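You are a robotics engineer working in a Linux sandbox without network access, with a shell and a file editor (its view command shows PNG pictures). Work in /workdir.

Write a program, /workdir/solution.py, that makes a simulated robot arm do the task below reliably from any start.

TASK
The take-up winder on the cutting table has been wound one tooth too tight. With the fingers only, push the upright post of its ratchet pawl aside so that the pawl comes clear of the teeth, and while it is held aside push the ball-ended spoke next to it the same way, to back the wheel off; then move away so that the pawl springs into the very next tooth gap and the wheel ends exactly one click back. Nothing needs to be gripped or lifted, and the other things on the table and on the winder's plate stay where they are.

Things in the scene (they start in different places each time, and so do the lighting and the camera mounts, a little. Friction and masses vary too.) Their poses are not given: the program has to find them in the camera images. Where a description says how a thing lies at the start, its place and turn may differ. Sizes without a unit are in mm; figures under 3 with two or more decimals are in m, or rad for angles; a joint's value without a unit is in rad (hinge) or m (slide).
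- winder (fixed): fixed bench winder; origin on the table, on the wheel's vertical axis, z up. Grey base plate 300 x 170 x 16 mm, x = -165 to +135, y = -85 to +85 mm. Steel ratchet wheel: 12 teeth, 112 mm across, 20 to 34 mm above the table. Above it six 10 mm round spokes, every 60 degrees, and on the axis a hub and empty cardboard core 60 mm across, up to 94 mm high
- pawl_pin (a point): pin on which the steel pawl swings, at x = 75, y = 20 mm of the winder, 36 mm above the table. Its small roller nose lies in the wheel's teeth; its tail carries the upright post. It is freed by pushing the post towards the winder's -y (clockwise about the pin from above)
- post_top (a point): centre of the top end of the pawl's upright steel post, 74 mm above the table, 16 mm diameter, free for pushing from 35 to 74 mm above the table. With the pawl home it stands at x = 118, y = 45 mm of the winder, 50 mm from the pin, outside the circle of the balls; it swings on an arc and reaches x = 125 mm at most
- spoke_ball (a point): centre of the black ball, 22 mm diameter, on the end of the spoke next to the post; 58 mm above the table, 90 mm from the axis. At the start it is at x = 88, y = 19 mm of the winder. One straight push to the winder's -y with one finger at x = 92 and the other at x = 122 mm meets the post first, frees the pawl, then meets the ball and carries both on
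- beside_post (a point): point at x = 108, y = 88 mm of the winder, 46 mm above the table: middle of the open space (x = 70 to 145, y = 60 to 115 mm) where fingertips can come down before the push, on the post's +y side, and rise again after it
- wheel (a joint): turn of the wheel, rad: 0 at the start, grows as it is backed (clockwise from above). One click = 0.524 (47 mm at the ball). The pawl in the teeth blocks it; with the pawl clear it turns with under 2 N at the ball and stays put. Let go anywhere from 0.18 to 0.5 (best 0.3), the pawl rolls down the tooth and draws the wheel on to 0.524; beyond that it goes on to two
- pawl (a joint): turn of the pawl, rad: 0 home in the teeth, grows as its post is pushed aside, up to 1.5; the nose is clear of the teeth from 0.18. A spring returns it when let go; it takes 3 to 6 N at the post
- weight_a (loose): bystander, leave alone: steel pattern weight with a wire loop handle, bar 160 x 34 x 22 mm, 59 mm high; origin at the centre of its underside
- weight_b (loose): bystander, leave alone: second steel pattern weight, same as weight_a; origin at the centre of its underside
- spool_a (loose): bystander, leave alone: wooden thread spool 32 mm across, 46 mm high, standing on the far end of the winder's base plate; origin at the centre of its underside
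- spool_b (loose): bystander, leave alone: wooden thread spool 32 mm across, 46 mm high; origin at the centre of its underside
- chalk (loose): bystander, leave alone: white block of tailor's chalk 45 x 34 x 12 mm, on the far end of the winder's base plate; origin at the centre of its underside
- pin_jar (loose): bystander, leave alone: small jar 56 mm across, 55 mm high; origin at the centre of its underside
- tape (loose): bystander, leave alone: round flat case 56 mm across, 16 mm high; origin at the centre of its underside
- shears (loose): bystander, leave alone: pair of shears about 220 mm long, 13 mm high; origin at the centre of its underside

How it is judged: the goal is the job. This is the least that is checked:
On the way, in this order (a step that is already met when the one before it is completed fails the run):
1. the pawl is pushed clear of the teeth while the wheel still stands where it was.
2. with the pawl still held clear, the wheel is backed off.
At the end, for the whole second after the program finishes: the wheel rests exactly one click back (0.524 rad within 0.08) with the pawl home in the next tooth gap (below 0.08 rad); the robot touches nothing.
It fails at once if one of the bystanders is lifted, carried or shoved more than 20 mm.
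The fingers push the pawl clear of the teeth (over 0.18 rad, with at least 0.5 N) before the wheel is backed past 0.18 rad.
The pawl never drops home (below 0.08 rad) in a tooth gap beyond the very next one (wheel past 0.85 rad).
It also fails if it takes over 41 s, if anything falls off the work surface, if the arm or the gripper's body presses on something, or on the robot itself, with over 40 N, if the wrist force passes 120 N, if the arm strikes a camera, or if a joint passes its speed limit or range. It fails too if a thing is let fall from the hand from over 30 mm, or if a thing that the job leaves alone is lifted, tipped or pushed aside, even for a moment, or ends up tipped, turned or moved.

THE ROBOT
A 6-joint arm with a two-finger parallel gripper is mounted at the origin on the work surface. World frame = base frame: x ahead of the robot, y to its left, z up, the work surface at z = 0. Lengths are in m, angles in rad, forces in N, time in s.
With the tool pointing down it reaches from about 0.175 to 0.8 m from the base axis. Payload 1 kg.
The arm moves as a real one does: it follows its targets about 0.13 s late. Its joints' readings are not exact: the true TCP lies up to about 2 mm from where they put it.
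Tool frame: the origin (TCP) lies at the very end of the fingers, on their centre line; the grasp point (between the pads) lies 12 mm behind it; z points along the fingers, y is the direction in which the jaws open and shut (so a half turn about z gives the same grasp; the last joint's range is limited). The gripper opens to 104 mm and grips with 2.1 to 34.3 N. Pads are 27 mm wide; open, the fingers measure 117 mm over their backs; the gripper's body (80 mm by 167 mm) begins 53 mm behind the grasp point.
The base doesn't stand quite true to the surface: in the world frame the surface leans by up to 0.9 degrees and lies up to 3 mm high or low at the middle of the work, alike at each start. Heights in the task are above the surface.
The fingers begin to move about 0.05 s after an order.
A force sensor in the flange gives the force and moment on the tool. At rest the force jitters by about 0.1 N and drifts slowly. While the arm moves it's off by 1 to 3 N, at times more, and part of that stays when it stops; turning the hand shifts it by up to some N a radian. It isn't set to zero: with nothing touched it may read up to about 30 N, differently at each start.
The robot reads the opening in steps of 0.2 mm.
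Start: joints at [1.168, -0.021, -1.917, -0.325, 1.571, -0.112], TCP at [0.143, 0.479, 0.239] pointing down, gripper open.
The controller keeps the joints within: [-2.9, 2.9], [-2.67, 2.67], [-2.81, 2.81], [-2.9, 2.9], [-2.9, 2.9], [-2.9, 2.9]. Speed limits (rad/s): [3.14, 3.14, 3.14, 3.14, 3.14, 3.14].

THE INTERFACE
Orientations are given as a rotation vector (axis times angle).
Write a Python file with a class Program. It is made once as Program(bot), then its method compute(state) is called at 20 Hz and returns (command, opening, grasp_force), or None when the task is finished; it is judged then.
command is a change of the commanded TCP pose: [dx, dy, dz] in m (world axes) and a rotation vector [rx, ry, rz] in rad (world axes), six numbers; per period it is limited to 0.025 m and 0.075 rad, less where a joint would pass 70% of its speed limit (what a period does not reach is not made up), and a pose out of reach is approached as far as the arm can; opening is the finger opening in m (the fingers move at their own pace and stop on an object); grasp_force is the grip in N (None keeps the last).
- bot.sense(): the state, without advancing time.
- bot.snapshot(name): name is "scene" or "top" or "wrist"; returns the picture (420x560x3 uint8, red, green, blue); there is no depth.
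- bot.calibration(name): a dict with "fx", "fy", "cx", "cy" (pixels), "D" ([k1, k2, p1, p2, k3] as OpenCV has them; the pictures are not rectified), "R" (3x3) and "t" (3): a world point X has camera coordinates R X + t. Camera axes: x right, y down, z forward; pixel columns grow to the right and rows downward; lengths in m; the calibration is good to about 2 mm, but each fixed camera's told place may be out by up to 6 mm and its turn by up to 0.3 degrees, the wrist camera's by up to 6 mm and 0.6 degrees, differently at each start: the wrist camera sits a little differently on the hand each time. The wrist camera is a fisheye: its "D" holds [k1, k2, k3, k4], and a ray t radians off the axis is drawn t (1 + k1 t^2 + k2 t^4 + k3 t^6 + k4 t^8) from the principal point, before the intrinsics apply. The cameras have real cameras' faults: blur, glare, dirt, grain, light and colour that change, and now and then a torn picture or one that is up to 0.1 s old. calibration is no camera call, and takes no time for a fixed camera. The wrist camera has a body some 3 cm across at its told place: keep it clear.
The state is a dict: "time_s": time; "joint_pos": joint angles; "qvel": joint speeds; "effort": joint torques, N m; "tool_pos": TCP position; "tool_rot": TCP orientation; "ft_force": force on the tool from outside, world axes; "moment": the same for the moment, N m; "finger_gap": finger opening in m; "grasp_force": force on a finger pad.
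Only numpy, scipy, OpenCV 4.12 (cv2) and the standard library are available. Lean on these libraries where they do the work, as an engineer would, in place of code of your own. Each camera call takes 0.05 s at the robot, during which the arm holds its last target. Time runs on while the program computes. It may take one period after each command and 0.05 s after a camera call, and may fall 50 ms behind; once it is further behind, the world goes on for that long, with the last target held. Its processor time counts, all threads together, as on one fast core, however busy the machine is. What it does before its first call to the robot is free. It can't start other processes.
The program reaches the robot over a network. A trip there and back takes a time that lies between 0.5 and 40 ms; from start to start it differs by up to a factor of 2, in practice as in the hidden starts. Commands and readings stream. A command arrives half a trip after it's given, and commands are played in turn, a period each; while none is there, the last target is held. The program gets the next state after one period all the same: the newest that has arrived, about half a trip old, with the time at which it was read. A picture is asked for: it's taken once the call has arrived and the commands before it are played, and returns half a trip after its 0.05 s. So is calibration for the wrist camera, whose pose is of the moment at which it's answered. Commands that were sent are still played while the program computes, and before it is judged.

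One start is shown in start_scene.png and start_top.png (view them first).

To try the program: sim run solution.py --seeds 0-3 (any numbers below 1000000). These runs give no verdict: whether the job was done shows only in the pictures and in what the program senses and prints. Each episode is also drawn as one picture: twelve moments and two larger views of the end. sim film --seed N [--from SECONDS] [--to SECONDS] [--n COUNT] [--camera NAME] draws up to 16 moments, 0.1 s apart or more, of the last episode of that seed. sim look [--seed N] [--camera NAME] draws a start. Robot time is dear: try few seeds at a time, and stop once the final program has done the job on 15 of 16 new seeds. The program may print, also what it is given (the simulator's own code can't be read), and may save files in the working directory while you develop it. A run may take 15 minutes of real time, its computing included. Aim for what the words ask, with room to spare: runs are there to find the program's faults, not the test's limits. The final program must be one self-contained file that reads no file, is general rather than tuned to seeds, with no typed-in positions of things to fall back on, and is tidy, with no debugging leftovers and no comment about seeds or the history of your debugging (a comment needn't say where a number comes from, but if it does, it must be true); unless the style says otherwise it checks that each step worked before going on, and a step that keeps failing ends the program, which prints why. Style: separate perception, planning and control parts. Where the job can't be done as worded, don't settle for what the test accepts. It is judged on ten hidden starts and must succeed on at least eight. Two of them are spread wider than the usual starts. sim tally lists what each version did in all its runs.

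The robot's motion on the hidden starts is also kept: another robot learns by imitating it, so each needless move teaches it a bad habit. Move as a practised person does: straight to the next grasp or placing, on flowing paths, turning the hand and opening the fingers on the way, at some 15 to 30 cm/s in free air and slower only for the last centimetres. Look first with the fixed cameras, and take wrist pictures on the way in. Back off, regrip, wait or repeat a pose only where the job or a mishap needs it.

View /workdir/start_scene.png

View /workdir/start_top.png

```bash
cd /workdir; ls -la; sim --help; sim run --help; sim look --help; sim film --help; python3 -c "import sys; print(sys.version)"; pip list 2>/dev/null; nproc
```

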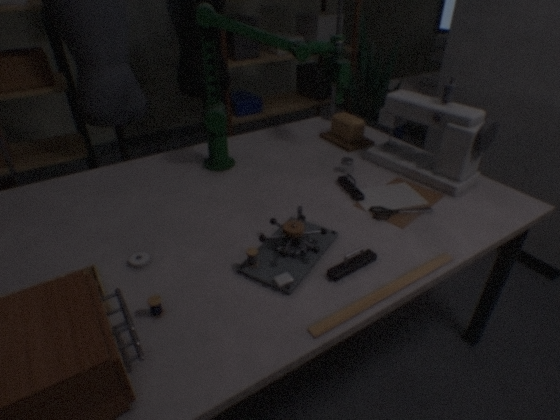

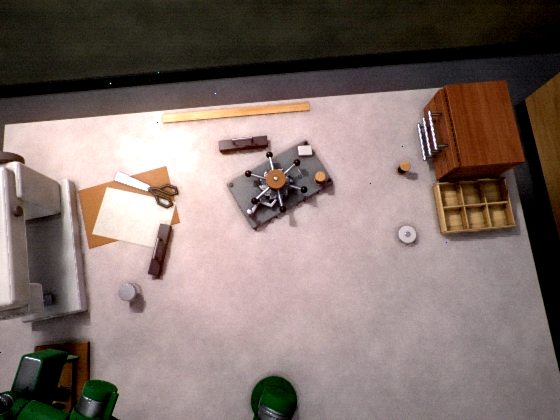

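```text
total 680
drwxr-xr-x  3 agent agent   4096 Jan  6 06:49 .
drwxr-xr-x 23 root  root    4096 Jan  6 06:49 ..
drwxr-xr-x  2 agent agent   4096 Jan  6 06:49 pics
-rw-r--r--  1 agent agent 335400 Jan  1  1970 start_scene.png
-rw-r--r--  1 agent agent 347860 Jan  1  1970 start_top.png
usage: sim [-h] {run,look,film,tally} ...

positional arguments:
  {run,look,film,tally}

options:
  -h, --help            show this help message and exit
usage: sim run [-h] [--seeds SEEDS] [--film] program

positional arguments:
  program

options:
  -h, --help     show this help message and exit
  --seeds SEEDS
  --film
usage: sim look [-h] [--seed SEED] [--camera CAMERA]

options:
  -h, --help       show this help message and exit
  --seed SEED
  --camera CAMERA
usage: sim film [-h] [--seed SEED] [--from START] [--to STOP] [--n N]
                [--camera CAMERA]

options:
  -h, --help       show this help message and exit
  --seed SEED
  --from START
  --to STOP
  --n N
  --camera CAMERA
3.13.15 (main, Aug  5 2026, 12:25:43) [GCC 15.3.0]
4
```

```bash
cd /workdir; ls pics; for s in 0 1 2 3 4 5; do sim look --seed $s --camera top; done; sim look --seed 0 --camera wrist; sim look --seed 0; ls pics; python3 -c "import cv2,scipy,numpy;print(cv2.__version__,scipy.__version__,numpy.__version__)"; sim tally
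```

```text
picture: /workdir/pics/look_1.png
picture: /workdir/pics/look_2.png
picture: /workdir/pics/look_3.png
picture: /workdir/pics/look_4.png
picture: /workdir/pics/look_5.png
picture: /workdir/pics/look_6.png
picture: /workdir/pics/look_7.png
picture: /workdir/pics/look_8.png
look_1.png
look_2.png
look_3.png
look_4.png
look_5.png
look_6.png
look_7.png
look_8.png
4.12.0 1.16.1 2.3.5
no runs yet
```

```bash
cd /workdir; python3 -c "
import cv2,numpy as np
I=[cv2.imread(f'pics/look_{i}.png') for i in range(1,9)]
print([i.shape for i in I])
cv2.imwrite('m.png',np.vstack([np.hstack(I[0:3]),np.hstack(I[3:6]),np.hstack([I[6],I[7],I[7]*0])]))
a=cv2.imread('start_top.png')[120:250,200:360]
cv2.imwrite('z.png',cv2.resize(a,None,fx=7,fy=7,interpolation=cv2.INTER_CUBIC))
"
```

View /workdir/m.png

View /workdir/z.png

```text
[(420, 560, 3), (420, 560, 3), (420, 560, 3), (420, 560, 3), (420, 560, 3), (420, 560, 3), (420, 560, 3), (420, 560, 3)]
```

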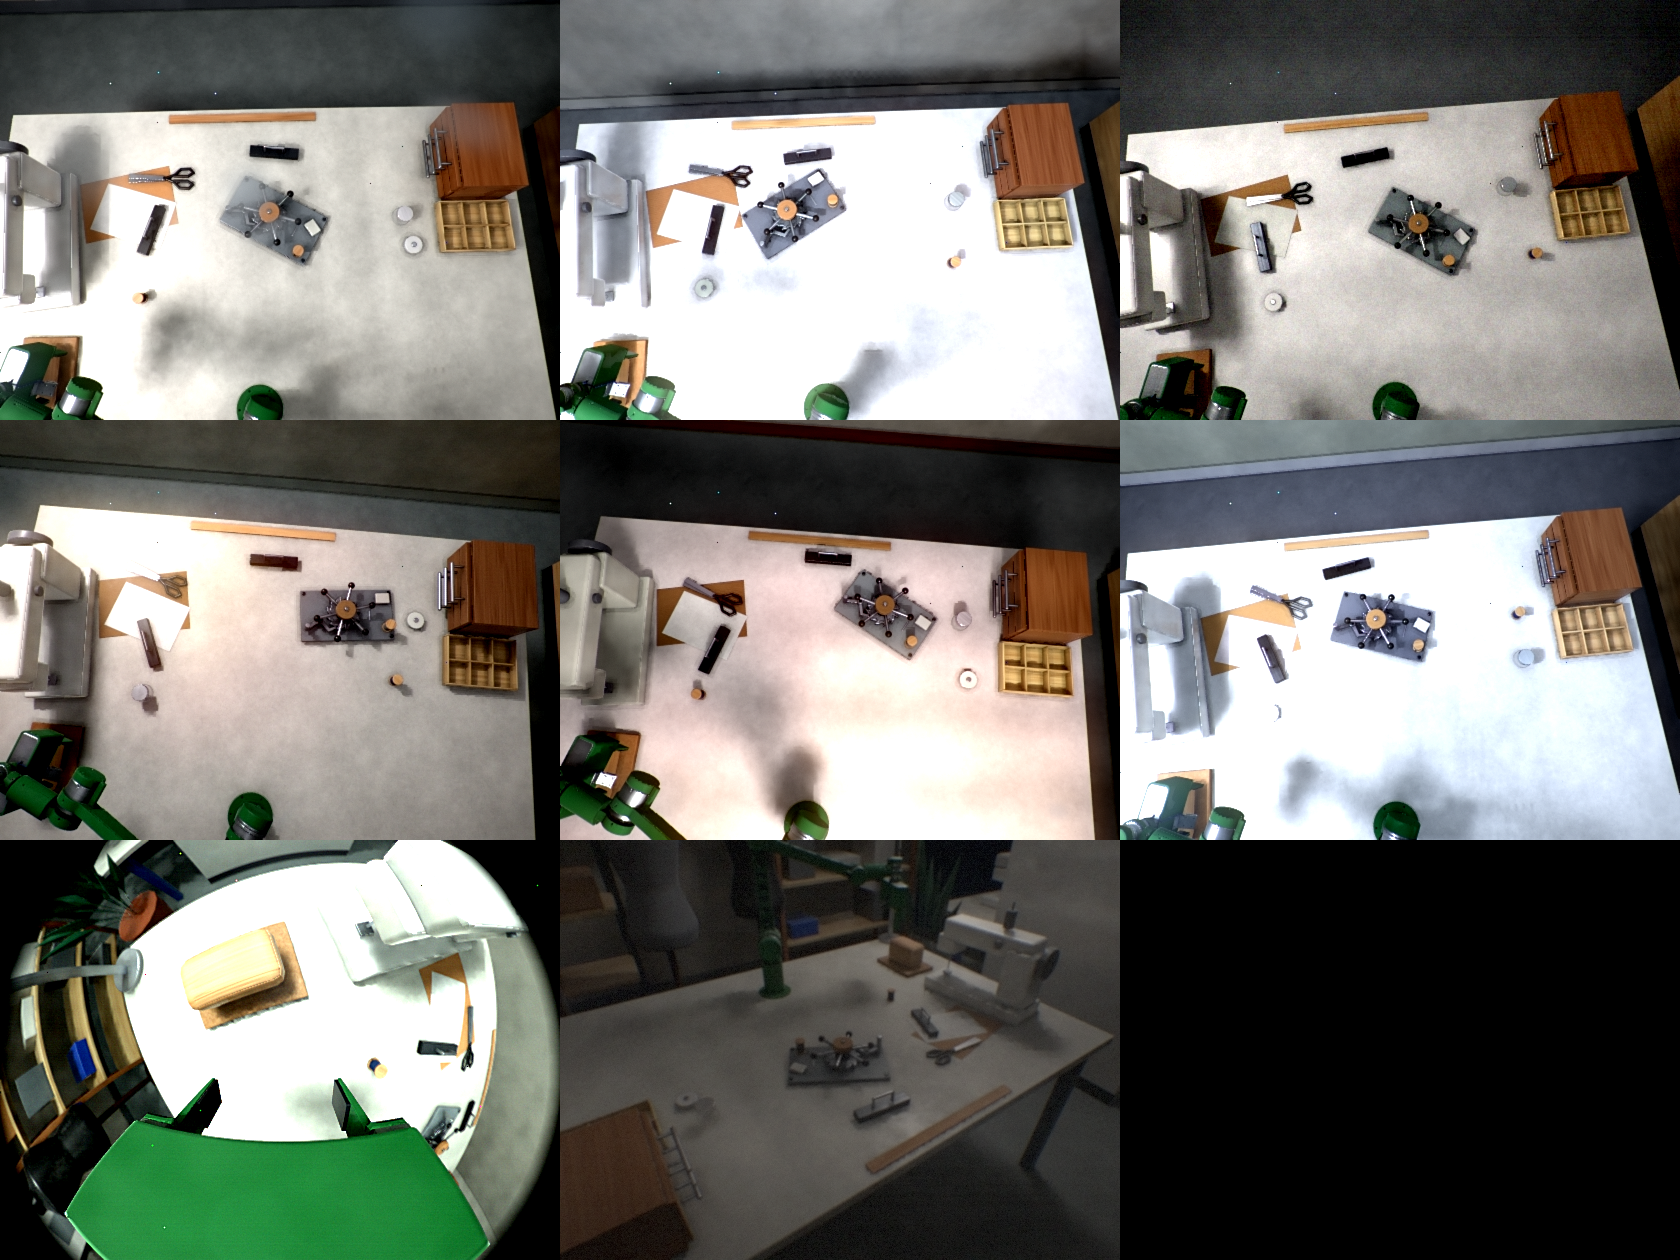

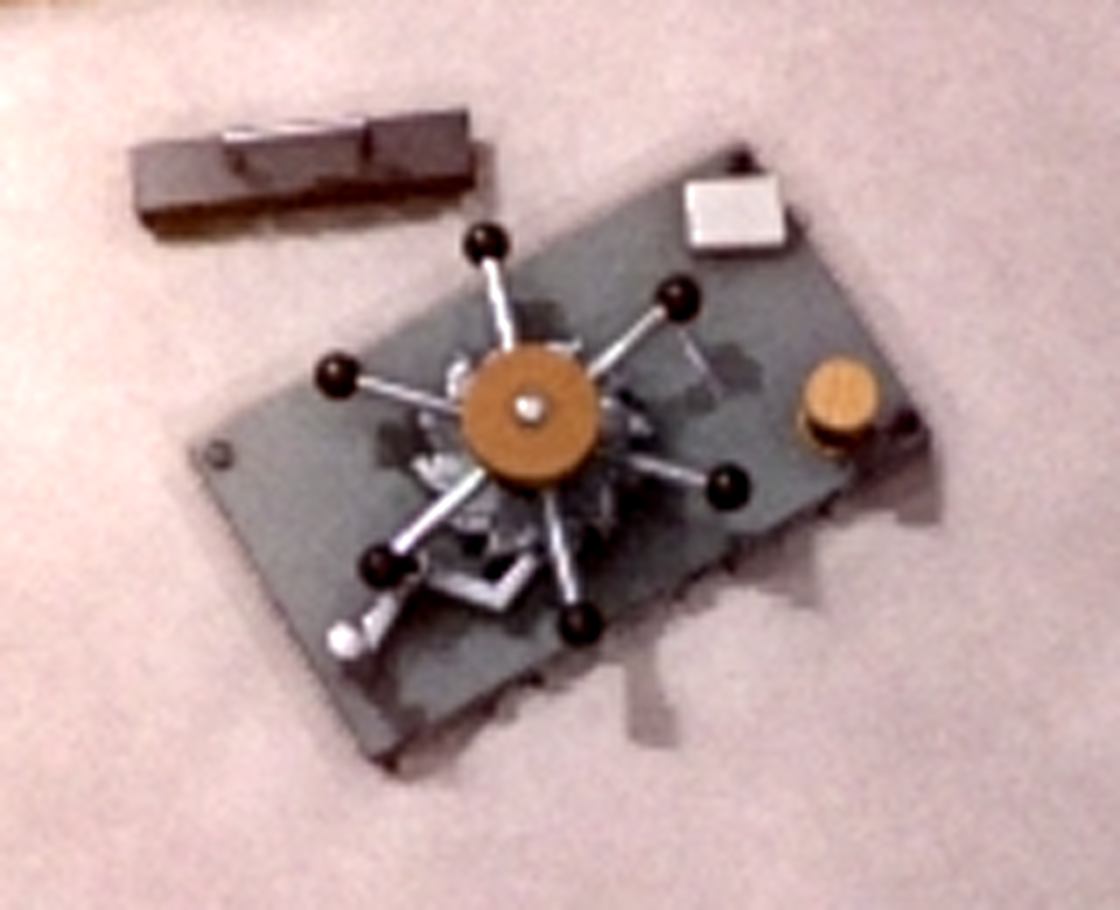

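```bash
cd /workdir; mkdir -p data dev; cat > dev/probe0.py <<'E'
import numpy as np, pickle, time, os
class Program:
    def __init__(s,bot): s.bot=bot
    def compute(s,st):
        d={'state':st}
        for n in ('top','scene','wrist'):
            d[n]=(s.bot.snapshot(n),s.bot.calibration(n))
        np.set_printoptions(precision=4,suppress=True)
        print(st)
        for n in ('top','scene','wrist'):
            c=d[n][1]; print(n,c,-np.array(c['R']).T@np.array(c['t']))
        pickle.dump(d,open(f'/workdir/data/p0_{time.time_ns()}.pkl','wb'))
        return None
E
time sim run dev/probe0.py --seeds 0-1; ls data pics
```

```text
seed 0: ran (1.52 s)
  peaks (forces smoothed over 0.04 s; joint_speed as a share of its limit): {'wrist_N': 0.27, 'joint_speed': 0.0}
  printed:
    {'time_s': 0.0, 'joint_pos': array([ 1.1703, -0.0192, -1.9203, -0.3201,  1.5724, -0.1119]), 'qvel': array([ 0.0012, -0.0021,  0.0005, -0.0107, -0.0021,  0.0001]), 'effort': array([-0.0391, -8.5027,  9.096 , -1.815 , -0.0125,  0.0021]), 'tool_pos': array([0.1412, 0.4774, 0.2351]), 'tool_rot': array([ 2.5148,  1.8766, -0.0151]), 'ft_force': array([  3.6098,   6.8293, -11.4322]), 'moment': array([ 0.1767, -0.2194, -0.0744]), 'grasp_force': 0.0, 'finger_gap': 0.10374}
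    top {'fx': 379.84625, 'fy': 379.37375, 'cx': 276.07, 'cy': 211.2325, 'D': array([-0.0552,  0.0623, -0.0002,  0.0015, -0.0211]), 'R': array([[-0.0239, -0.9997, -0.0065],
           [-0.974 ,  0.0247, -0.2251],
           [ 0.2251,  0.001 , -0.9743]]), 't': array([-0.0453,  0.5759,  1.0867])} [ 0.3152 -0.0606  1.1881]
    scene {'fx': 376.075, 'fy': 375.90000000000003, 'cx': 280.375, 'cy': 209.85, 'D': array([-0.028 ,  0.0185,  0.    ,  0.    ,  0.    ]), 'R': array([[ 0.5542,  0.8324,  0.0048],
           [ 0.488 , -0.3203, -0.812 ],
           [-0.6743,  0.4523, -0.5837]]), 't': array([-0.2744, -0.2301,  1.5673])} [ 1.3212 -0.5542  0.7293]
    wrist {'fx': 187.17125, 'fy': 187.495, 'cx': 290.3325, 'cy': 210.47125, 'D': array([-0.0184, -0.0068,  0.0014, -0.0001]), 'R': array([[ 0.9587, -0.2844, -0.0027],
           [-0.2696, -0.9117,  0.3098],
           [-0.0906, -0.2963, -0.9508]]), 't': array([-0.0145,  0.4338,  0.5411])} [0.1798 0.5517 0.38  ]
seed 1: ran (1.52 s)
  peaks (forces smoothed over 0.04 s; joint_speed as a share of its limit): {'wrist_N': 0.27, 'joint_speed': 0.0}
  printed:
    {'time_s': 0.0, 'joint_pos': array([ 1.1703, -0.0192, -1.9203, -0.3201,  1.5724, -0.1119]), 'qvel': array([-0.0006, -0.0009,  0.0009, -0.0098,  0.0028,  0.0023]), 'effort': array([-0.038 , -8.5095,  9.0985, -1.8142, -0.0068,  0.0048]), 'tool_pos': array([0.1412, 0.4774, 0.2351]), 'tool_rot': array([ 2.5148,  1.8766, -0.0151]), 'ft_force': array([ 0.987, -6.588, -2.95 ]), 'moment': array([-0.0681,  0.0267, -0.0705]), 'grasp_force': 0.0, 'finger_gap': 0.10374}
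    top {'fx': 379.84625, 'fy': 379.37375, 'cx': 276.07, 'cy': 211.2325, 'D': array([-0.0552,  0.0623, -0.0002,  0.0015, -0.0211]), 'R': array([[-0.0382, -0.9992, -0.0142],
           [-0.9718,  0.0405, -0.2322],
           [ 0.2326,  0.0049, -0.9726]]), 't': array([-0.0216,  0.5722,  1.1071])} [ 0.2978 -0.0501  1.2093]
    scene {'fx': 376.075, 'fy': 375.90000000000003, 'cx': 280.375, 'cy': 209.85, 'D': array([-0.028 ,  0.0185,  0.    ,  0.    ,  0.    ]), 'R': array([[ 0.5722,  0.8201,  0.0096],
           [ 0.4613, -0.3121, -0.8305],
           [-0.6781,  0.4796, -0.5569]]), 't': array([-0.2922, -0.2166,  1.5584])} [ 1.3239 -0.5754  0.6908]
    wrist {'fx': 187.17125, 'fy': 187.495, 'cx': 290.3325, 'cy': 210.47125, 'D': array([-0.0184, -0.0068,  0.0014, -0.0001]), 'R': array([[ 0.9587, -0.2844, -0.0027],
           [-0.2696, -0.9117,  0.3099],
           [-0.0906, -0.2964, -0.9508]]), 't': array([-0.0144,  0.4337,  0.5411])} [0.1798 0.5517 0.38  ]
2 run
data:
p0_1799218318084555180.pkl
p0_1799218318640480416.pkl

pics:
look_1.png
look_2.png
look_3.png
look_4.png
look_5.png
look_6.png
look_7.png
look_8.png

real	0m9.820s
user	0m0.049s
sys	0m0.004s
```

```bash
cd /workdir; cat > dev/top.py <<'E'
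import numpy as np, cv2
from scipy.spatial.transform import Rotation
from scipy import ndimage
BALL_Z=0.058; BALL_CIRCLE=0.09; BALL_R=0.011; PHASE=np.arctan2(19,88)
def project(cal,P):
    P=np.asarray(P,float); X=P.reshape(-1,3)@np.asarray(cal['R']).T+cal['t']
    x,y=X[:,0]/X[:,2],X[:,1]/X[:,2]; k1,k2,p1,p2,k3=cal['D']; r=x*x+y*y; f=1+r*(k1+r*(k2+r*k3))
    u=x*f+2*p1*x*y+p2*(r+2*x*x); v=y*f+p1*(r+2*y*y)+2*p2*x*y
    return np.stack([u*cal['fx']+cal['cx'],v*cal['fy']+cal['cy']],-1).reshape(P.shape[:-1]+(2,))
def sample(img,uv):
    return ndimage.map_coordinates(img,[uv[...,1],uv[...,0]],order=1,mode='nearest')
def find(img,cal):
    cell=0.003
    xs=np.arange(0.15,0.9,cell); ys=np.arange(-0.55,0.55,cell)
    G=np.stack(np.broadcast_arrays(xs[:,None],ys[None,:],BALL_Z),-1)
    uv=project(cal,G).astype(np.float32)
    L=np.log(img.astype(np.float32).mean(2)+15)
    W=cv2.remap(L,uv[...,0],uv[...,1],cv2.INTER_LINEAR,borderMode=cv2.BORDER_REPLICATE)
    W=cv2.GaussianBlur(W,(0,0),1.0)
    bh=cv2.morphologyEx(W,cv2.MORPH_BLACKHAT,cv2.getStructuringElement(cv2.MORPH_ELLIPSE,(9,9)))
    bh=np.sqrt(cv2.GaussianBlur(bh,(0,0),1.0))
    n=30; p=np.pad(bh,n); best=[]
    for a in np.radians(np.arange(0,60,2)):
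        S=sum(p[n+i:n+i+len(xs),n+j:n+j+len(ys)] for i,j in np.rint(BALL_CIRCLE/cell*np.array([[np.cos(a+k*np.pi/3),np.sin(a+k*np.pi/3)] for k in range(6)])).astype(int))/6
        i,j=np.unravel_index(S.argmax(),S.shape); best.append((S[i,j],xs[i],ys[j],a))
    s,x,y,a=max(best)
    second=max([b[0] for b in best if np.hypot(b[1]-x,b[2]-y)>0.02]+[0])
    t=np.linspace(0.08,0.92,24); C=np.array([[-.165,-.085],[.135,-.085],[.135,.085],[-.165,.085]])
    E=np.concatenate([C[k]+t[:,None]*(C[(k+1)%4]-C[k]) for k in range(4)]); N=np.repeat([[0,-1],[1,0],[0,1],[-1,0]],24,0)
    sc=[]
    for k in range(6):
        yaw=a-PHASE+k*np.pi/3; R=Rotation.from_euler('z',yaw).as_matrix()
        f=lambda Q: sample(L,project(cal,np.c_[Q,np.full(len(Q),0.012)]@R.T+[x,y,0]))
        d=np.clip(f(E+0.01*N)-f(E-0.008*N),-.3,.3)
        sc.append((d.mean(),yaw))
    sc.sort(reverse=True)
    return x,y,sc[0][1],s,second,sc[0][0],sc[1][0]
if __name__=='__main__':
    import pickle,glob,time
    ds=[pickle.load(open(f,'rb')) for f in sorted(glob.glob('data/p0*'))]
    for d in ds: t=time.time();print(np.round(find(*d['top']),3),time.time()-t)
    for i in range(1,7): print(np.round(find(cv2.imread(f'pics/look_{i}.png')[...,::-1],ds[0]['top'][1]),3))
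E
python3 dev/top.py
```

```text
[ 0.57  -0.04   1.044  0.738  0.447  0.253  0.106] 0.06362676620483398
[0.582 0.104 2.126 0.968 0.518 0.286 0.147] 0.028977394104003906
[ 0.57  -0.04   1.044  0.739  0.45   0.253  0.106]
[0.582 0.086 2.126 0.931 0.515 0.282 0.147]
[ 0.531 -0.124  1.079  1.106  0.583  0.268  0.117]
[ 0.633 -0.274  1.568  1.107  0.704  0.285  0.142]
[ 0.654 -0.208  0.939  1.043  0.583  0.285  0.146]
[ 6.120e-01 -1.000e-03  1.323e+00  9.530e-01  5.040e-01  2.770e-01
  1.280e-01]
```

```bash
cd /workdir; cat > dev/probe1.py <<'E'
exec(open('/workdir/dev/top.py').read().split("if __name__")[0])
import pickle,time
class Program:
    def __init__(s,bot): s.bot=bot; s.g=None; s.log=[]; s.pics=[]
    def compute(s,st):
        s.st=st
        if s.g is None: s.g=s.run()
        try:
            r=next(s.g); s.log.append((st,s.p.copy(),s.R.as_rotvec())); return r
        except StopIteration:
            pickle.dump((s.log,s.pics,s.w),open(f'/workdir/data/p1_{time.time_ns()}.pkl','wb')); return None
    def snap(s,n='wrist'):
        a=s.bot.sense(); i=s.bot.snapshot(n); c=s.bot.calibration(n); s.pics.append((n,i,c,a,s.bot.sense()))
    def move(s,p,R,T,op):
        p0,R0=s.p,s.R; d=(R*R0.inv()).as_rotvec(); n=int(T*20)
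        for k in range(1,n+1):
            u=k/n; u=u**3*(10-15*u+6*u*u)
            q=p0+u*(p-p0); Q=Rotation.from_rotvec(u*d)*R0
            c=np.r_[q-s.p,(Q*s.R.inv()).as_rotvec()]; s.p,s.R=q,Q
            yield c,op,None
    def run(s):
        s.p=s.st['tool_pos'].copy(); s.R=Rotation.from_rotvec(s.st['tool_rot'])
        s.snap('top'); s.snap('wrist')
        x,y,yaw=find(s.pics[0][1],s.pics[0][2])[:3]; s.w=(x,y,yaw)
        W=Rotation.from_euler('z',yaw); w=lambda a,b,c: W.apply([a,b,c])+[x,y,0]
        R=W*Rotation.from_matrix(np.array([[0,-1,0],[-1,0,0],[0,0,-1]]).T)
        yield from s.move(w(.107,.088,.15),R,2.5,.024)
        yield from s.move(s.p,R,.5,.024); s.snap()
        yield from s.move(w(.107,.088,.1),R,.7,.024)
        yield from s.move(s.p,R,.4,.024); s.snap()
        yield from s.move(w(.107,.092,.05),R,.8,.024)
        yield from s.move(s.p,R,.4,.024); s.snap(); s.snap('scene'); s.snap('top')
E
sim run dev/probe1.py --seeds 0-1; ls data pics
```

```text
seed 0: ran (7.18 s, 0.05 s of it while the program computed)
  peaks (forces smoothed over 0.04 s; joint_speed as a share of its limit): {'wrist_N': 0.66, 'joint_speed': 0.29}
seed 1: ran (7.22 s, 0.06 s of it while the program computed)
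  peaks (forces smoothed over 0.04 s; joint_speed as a share of its limit): {'wrist_N': 0.65, 'joint_speed': 0.25}
seed 0 drawn, picture: /workdir/pics/film_4_0.png
seed 1 drawn, picture: /workdir/pics/film_4_1.png
2 run
data:
p0_1799218318084555180.pkl
p0_1799218318640480416.pkl
p1_1799218403811547138.pkl
p1_1799218404958909733.pkl

pics:
film_4_0.png
film_4_1.png
look_1.png
look_2.png
look_3.png
look_4.png
look_5.png
look_6.png
look_7.png
look_8.png
```

```bash
cd /workdir; cat > dev/v1.py <<'E'
import pickle,glob,cv2,numpy as np
np.set_printoptions(precision=4,suppress=True,linewidth=160)
rows=[]
for f in sorted(glob.glob('data/p1*')):
    log,pics,w=pickle.load(open(f,'rb'))
    rows.append(np.hstack([p[1][...,::-1] for p in pics[2:5]]))
    print(w)
    for p in pics: print(p[0],p[3]['time_s'],p[4]['time_s'])
    for st,p,r in log[::5]: print(round(st['time_s'],3),p,(st['tool_pos']-p)*1e3,st['ft_force'].round(1),st['finger_gap'])
cv2.imwrite('m.png',np.vstack(rows))
cv2.imwrite('z.png',cv2.resize(pics[4][1][100:380,130:450,::-1],None,fx=4,fy=4,interpolation=cv2.INTER_CUBIC))
E
python3 dev/v1.py
```

View /workdir/m.png

View /workdir/z.png

View /workdir/pics/film_4_0.png

```text
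(np.float64(0.5820000000000004), np.float64(0.10400000000000054), np.float64(2.1260962753146297))
top 0.0 0.0583
wrist 0.0583 0.15
wrist 3.2083 3.2917
wrist 4.3917 4.4833
wrist 5.6833 5.775
scene 5.775 5.8417
top 5.8417 5.9083
0.0 [0.1412 0.4774 0.2351] [-0.024   0.0255  0.0066] [ 1.  -6.6 -3. ] 0.10374
0.458 [0.1456 0.4727 0.2339] [-3.8964  4.7963  1.4561] [ 0.5 -6.4 -3.1] 0.06327
0.708 [0.1642 0.4529 0.2288] [-13.4408  17.5127   6.8461] [ 0.6 -6.1 -3.8] 0.02451
0.958 [0.2002 0.4147 0.2189] [-25.7885  31.3835  11.0058] [ 1.4 -6.3 -3.4] 0.023940000000000003
1.208 [0.2503 0.3615 0.2051] [-36.0577  42.7269  14.0155] [ 0.5 -6.2 -4. ] 0.023940000000000003
1.458 [0.3076 0.3006 0.1894] [-40.9199  48.2575  15.415 ] [ 0.8 -5.2 -3.8] 0.023940000000000003
1.708 [0.363  0.2418 0.1741] [-39.1348  46.4974  15.9163] [-1.3 -7.4 -3.6] 0.023940000000000003
1.958 [0.4082 0.1938 0.1617] [-31.162   35.5059  12.5259] [-0.6 -7.3 -3.3] 0.023940000000000003
2.208 [0.4373 0.1629 0.1537] [-19.5056  21.2907   8.712 ] [-0.2 -5.9 -3.3] 0.023940000000000003
2.458 [0.4494 0.15   0.1504] [-6.7634  8.5077  5.5041] [-1.5 -7.2 -3. ] 0.023940000000000003
2.708 [0.4508 0.1485 0.15  ] [1.0561 2.1281 3.6247] [-1.5 -7.4 -2.5] 0.023940000000000003
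2.958 [0.4508 0.1485 0.15  ] [1.9131 2.3342 3.4396] [-2.1 -7.1 -2.7] 0.023940000000000003
3.208 [0.4508 0.1485 0.1498] [1.7395 2.7465 3.5905] [-1.  -7.3 -3.6] 0.023940000000000003
3.542 [0.4508 0.1485 0.1316] [ 3.4925  2.2327 20.6648] [-1.8 -7.  -2.9] 0.023940000000000003
3.792 [0.4508 0.1485 0.1035] [ 3.0622  1.88   24.1307] [-0.8 -6.8 -2.6] 0.023940000000000003
4.042 [0.4508 0.1485 0.1   ] [2.3961 1.6687 5.8127] [-1.7 -6.6 -2.9] 0.023940000000000003
4.292 [0.4508 0.1485 0.1   ] [2.4844 1.6524 3.816 ] [-1.5 -6.9 -2.8] 0.023940000000000003
4.633 [0.4505 0.1483 0.0948] [2.6623 1.8203 8.571 ] [-1.2 -6.9 -2.8] 0.023940000000000003
4.883 [0.4487 0.1472 0.0692] [ 3.7609  2.6294 23.4331] [-1.4 -7.4 -2.4] 0.023940000000000003
5.133 [0.4475 0.1465 0.0508] [ 2.7605  2.1943 15.5946] [-0.8 -6.9 -2.5] 0.023940000000000003
5.383 [0.4474 0.1464 0.05  ] [2.0657 1.6617 4.0706] [-1.7 -7.2 -2.6] 0.023940000000000003
5.633 [0.4474 0.1464 0.05  ] [2.2964 1.6707 3.5987] [-1.3 -7.  -2.4] 0.023940000000000003
(np.float64(0.5700000000000004), np.float64(-0.03999999999999959), np.float64(1.0439921390781457))
top 0.0 0.0583
wrist 0.0583 0.1417
wrist 3.1917 3.275
wrist 4.375 4.4583
wrist 5.6583 5.7417
scene 5.7417 5.8083
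top 5.8083 5.875
0.0 [0.1412 0.4774 0.2351] [-0.0316  0.0295  0.0066] [  3.6   6.8 -11.4] 0.10374
0.442 [0.147  0.4719 0.2339] [-5.0839  5.5144  1.5398] [  3.2   6.7 -11.2] 0.06327
0.692 [0.1715 0.4491 0.2288] [-18.0955  20.0448   6.8908] [  2.6   7.7 -11.2] 0.02451
0.942 [0.2186 0.4049 0.2189] [-34.604   36.1807  10.9686] [  3.5   5.9 -12. ] 0.023940000000000003
1.192 [0.2845 0.3432 0.2051] [-48.1366  49.4633  13.971 ] [  5.6   6.2 -11.3] 0.023940000000000003
1.442 [0.3597 0.2728 0.1894] [-54.5937  56.0052  15.9655] [  6.7   3.7 -11.5] 0.023940000000000003
1.692 [0.4325 0.2046 0.1741] [-53.4934  53.3771  14.4256] [  7.6   2.9 -12.2] 0.023940000000000003
1.942 [0.4918 0.1491 0.1617] [-42.2906  40.8501  12.3337] [  9.8   1.6 -11.7] 0.023940000000000003
2.192 [0.53   0.1134 0.1537] [-26.6154  24.928    8.9707] [  7.2   0.4 -11.5] 0.023940000000000003
2.442 [0.5459 0.0985 0.1504] [-9.9258  9.1737  5.5224] [  7.7   0.2 -12. ] 0.023940000000000003
2.692 [0.5477 0.0967 0.15  ] [0.6103 1.9946 3.6454] [  7.4  -0.6 -11.4] 0.023940000000000003
2.942 [0.5477 0.0967 0.15  ] [1.9763 1.9793 3.4416] [  7.8  -0.5 -11.3] 0.023940000000000003
3.192 [0.5477 0.0967 0.1498] [1.7796 3.8572 3.5946] [  7.5  -1.1 -11.3] 0.023940000000000003
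3.525 [0.5477 0.0967 0.1316] [ 3.4496  1.9748 20.6241] [  7.8  -0.5 -11.1] 0.023940000000000003
3.775 [0.5477 0.0967 0.1035] [ 2.8566  1.677  23.8981] [  7.7  -1.2 -10.6] 0.023940000000000003
4.025 [0.5477 0.0967 0.1   ] [2.186  1.5855 5.5323] [  7.3  -0.1 -11.2] 0.023940000000000003
4.275 [0.5477 0.0967 0.1   ] [2.4391 1.5964 3.8059] [  7.8  -0.5 -10.9] 0.023940000000000003
4.608 [0.5474 0.0969 0.0948] [2.6552 1.3757 8.5774] [  7.4  -0.4 -11. ] 0.023940000000000003
4.858 [0.5456 0.098  0.0692] [ 3.9075  0.2932 23.4744] [  7.8  -1.2 -11.1] 0.023940000000000003
5.108 [0.5443 0.0987 0.0508] [ 2.8342  0.6345 15.454 ] [  6.7  -0.9 -11.7] 0.023940000000000003
5.358 [0.5443 0.0987 0.05  ] [2.1313 1.4247 4.051 ] [  7.5  -0.4 -10.9] 0.023940000000000003
5.608 [0.5443 0.0987 0.05  ] [2.3208 1.5974 3.6297] [  7.7  -0.5 -10.9] 0.023940000000000003
```

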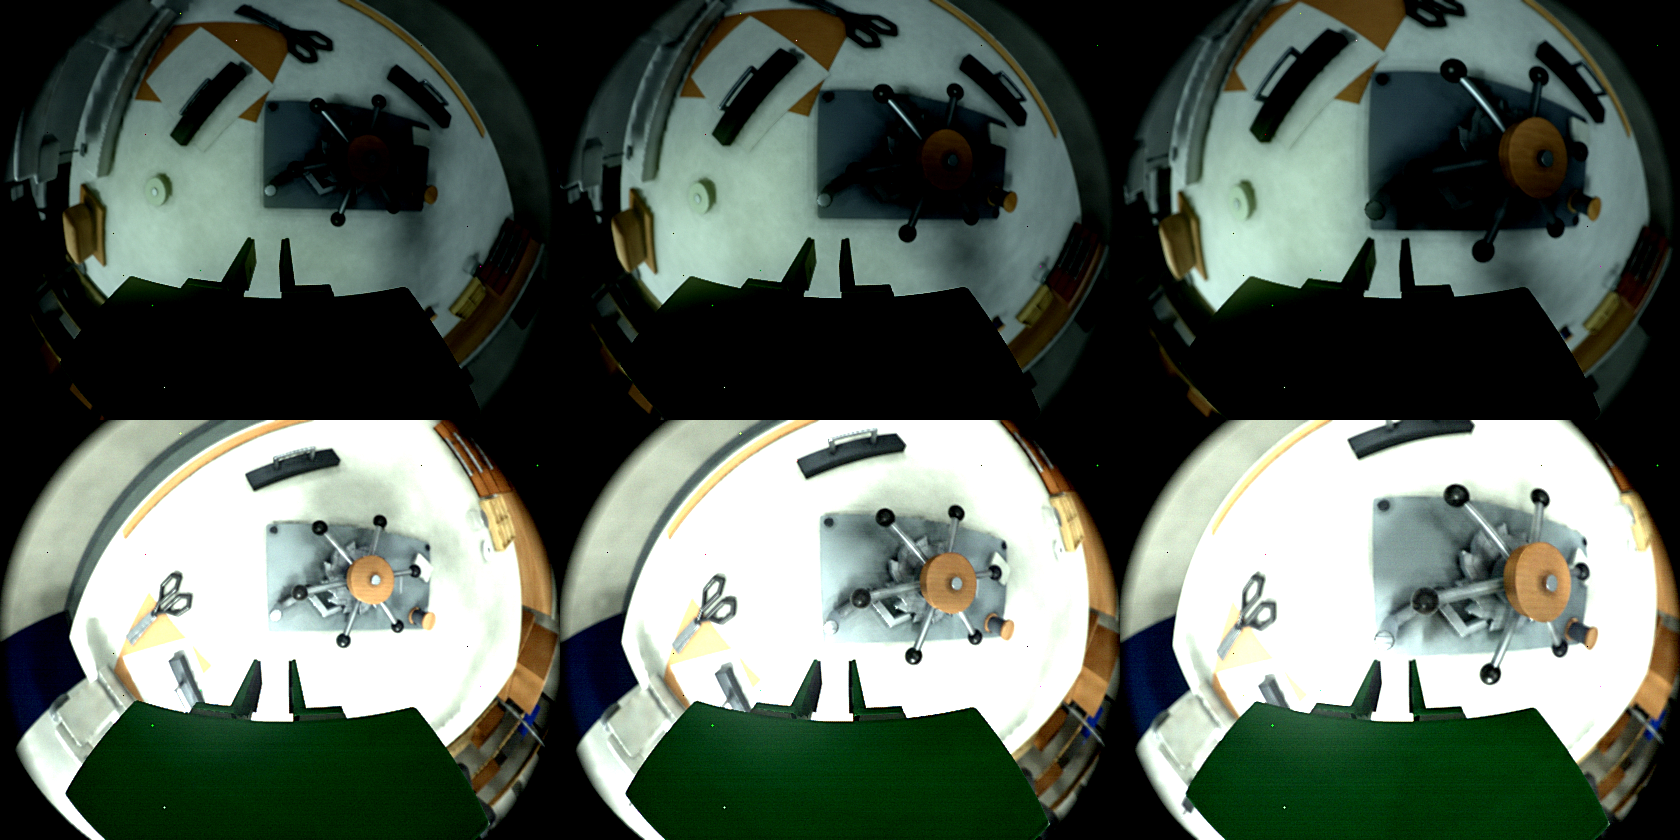

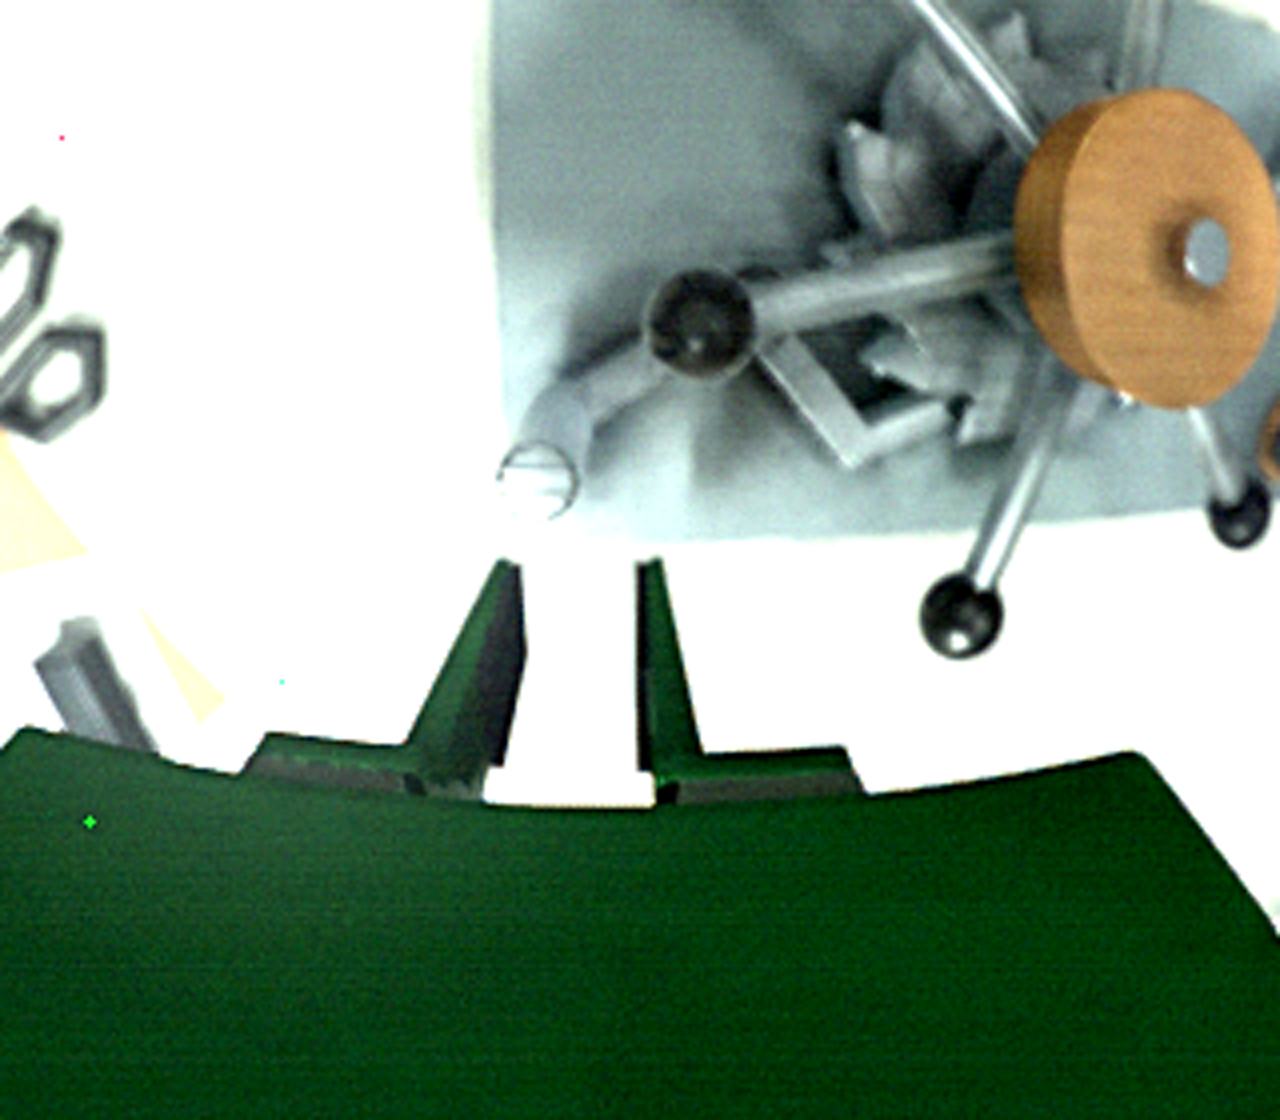

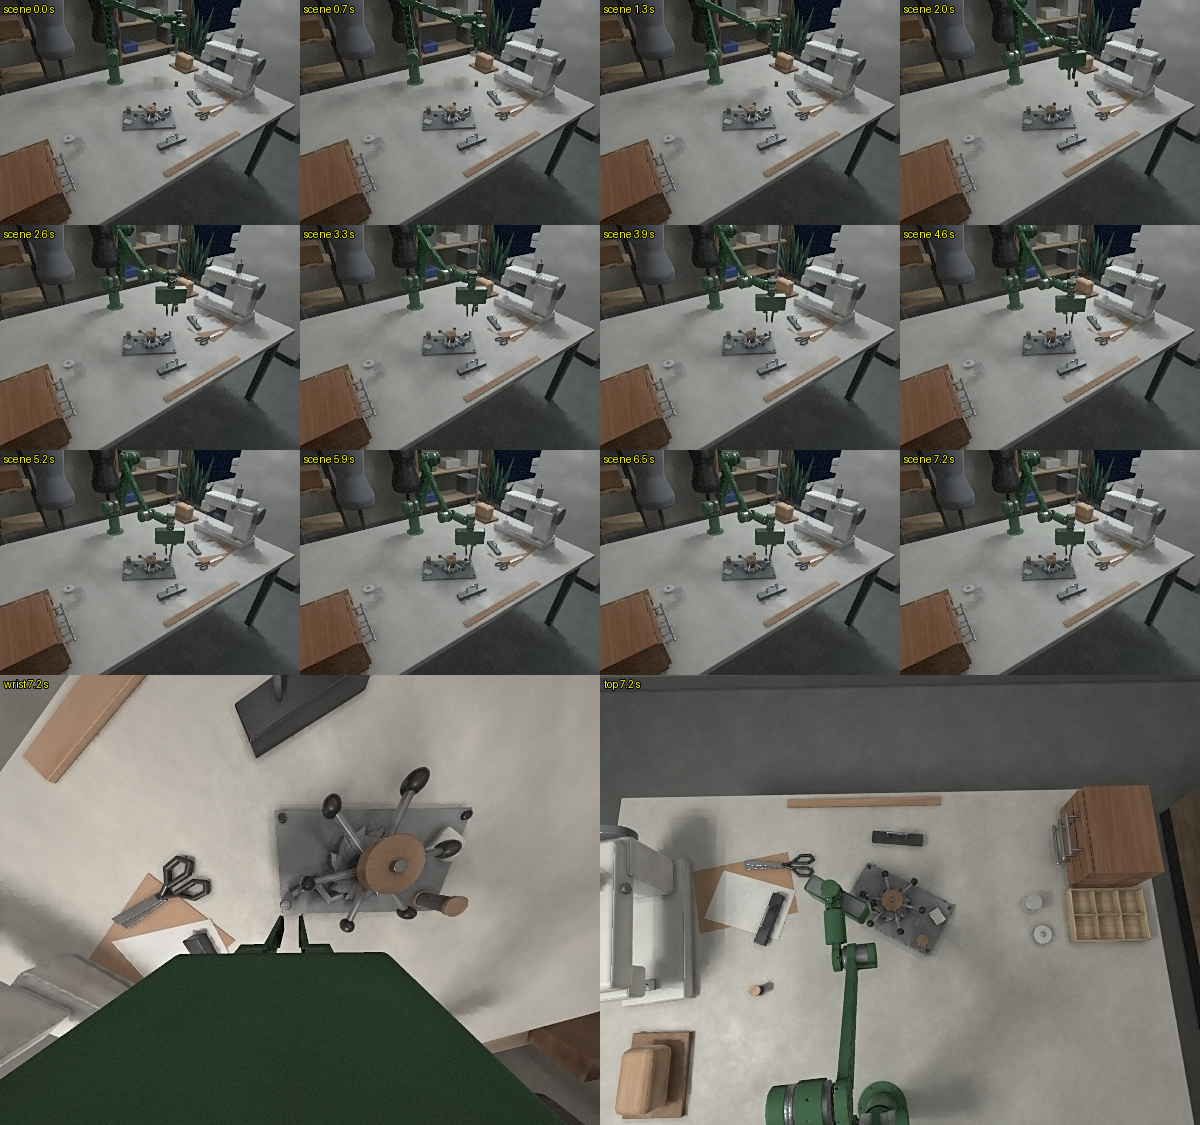

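```bash
cd /workdir; cat > dev/v2.py <<'E'
import pickle,glob,cv2,numpy as np
from scipy.spatial.transform import Rotation
np.set_printoptions(precision=4,suppress=True,linewidth=160)
fs=sorted(glob.glob('data/p1*'))
log,pics,w=pickle.load(open(fs[0],'rb'))
g=lambda a:(255*(a/255.)**0.4).astype(np.uint8)
cv2.imwrite('z.png',np.hstack([cv2.resize(g(pics[k][1][40:320,200:500,::-1]),None,fx=3,fy=3,interpolation=cv2.INTER_CUBIC) for k in (3,4)]))
out=[]
for f in fs:
    log,pics,w=pickle.load(open(f,'rb'))
    row=[]
    for k in (1,4):
        n,img,c,a,b=pics[k]
        R=Rotation.from_rotvec(b['tool_rot']).as_matrix(); Rc=c['R']@R; tc=c['R']@b['tool_pos']+c['t']
        print(Rc,-Rc.T@tc,b['finger_gap'])
        K=np.array([[c['fx'],0,c['cx']],[0,c['fy'],c['cy']],[0,0,1]])
        # view on the tool plane x=+0.0135 and so on
        y,z=np.meshgrid(np.arange(-.08,.08,.0002),np.arange(.02,-.07,-.0002))
        P=np.stack([np.full_like(y,.008),y,z],-1).reshape(-1,1,3)
        uv=cv2.fisheye.projectPoints(P,cv2.Rodrigues(Rc)[0],tc,K,c['D'])[0].reshape(y.shape+(2,)).astype(np.float32)
        v=cv2.remap(g(img)[...,::-1],uv[...,0],uv[...,1],cv2.INTER_CUBIC).copy()
        for s in (-1,1): cv2.line(v,(int(400+s*b['finger_gap']/2/.0002),0),(int(400+s*b['finger_gap']/2/.0002),450),(0,0,255))
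        cv2.line(v,(0,100),(800,100),(0,0,255))
        row.append(v)
    out.append(np.hstack(row))
cv2.imwrite('m.png',np.vstack(out))
E
python3 dev/v2.py; sim film --seed 0 --from 6 --to 7 --n 1 --camera scene
```

View /workdir/z.png

View /workdir/m.png

```text
[[ 0.0002  1.     -0.0001]
 [-0.9538  0.0002 -0.3004]
 [-0.3004  0.0001  0.9538]] [ 0.0808  0.0155 -0.1457] 0.10374
[[ 0.0002  1.     -0.0001]
 [-0.9538  0.0002 -0.3004]
 [-0.3004  0.0001  0.9538]] [ 0.0808  0.0155 -0.1457] 0.023940000000000003
[[ 0.0002  1.     -0.0001]
 [-0.9538  0.0002 -0.3004]
 [-0.3004  0.0001  0.9538]] [ 0.0808  0.0155 -0.1457] 0.10374
[[ 0.0002  1.     -0.0001]
 [-0.9538  0.0002 -0.3004]
 [-0.3004  0.0001  0.9538]] [ 0.0808  0.0155 -0.1457] 0.023940000000000003
picture: /workdir/pics/part_0_0.png
```

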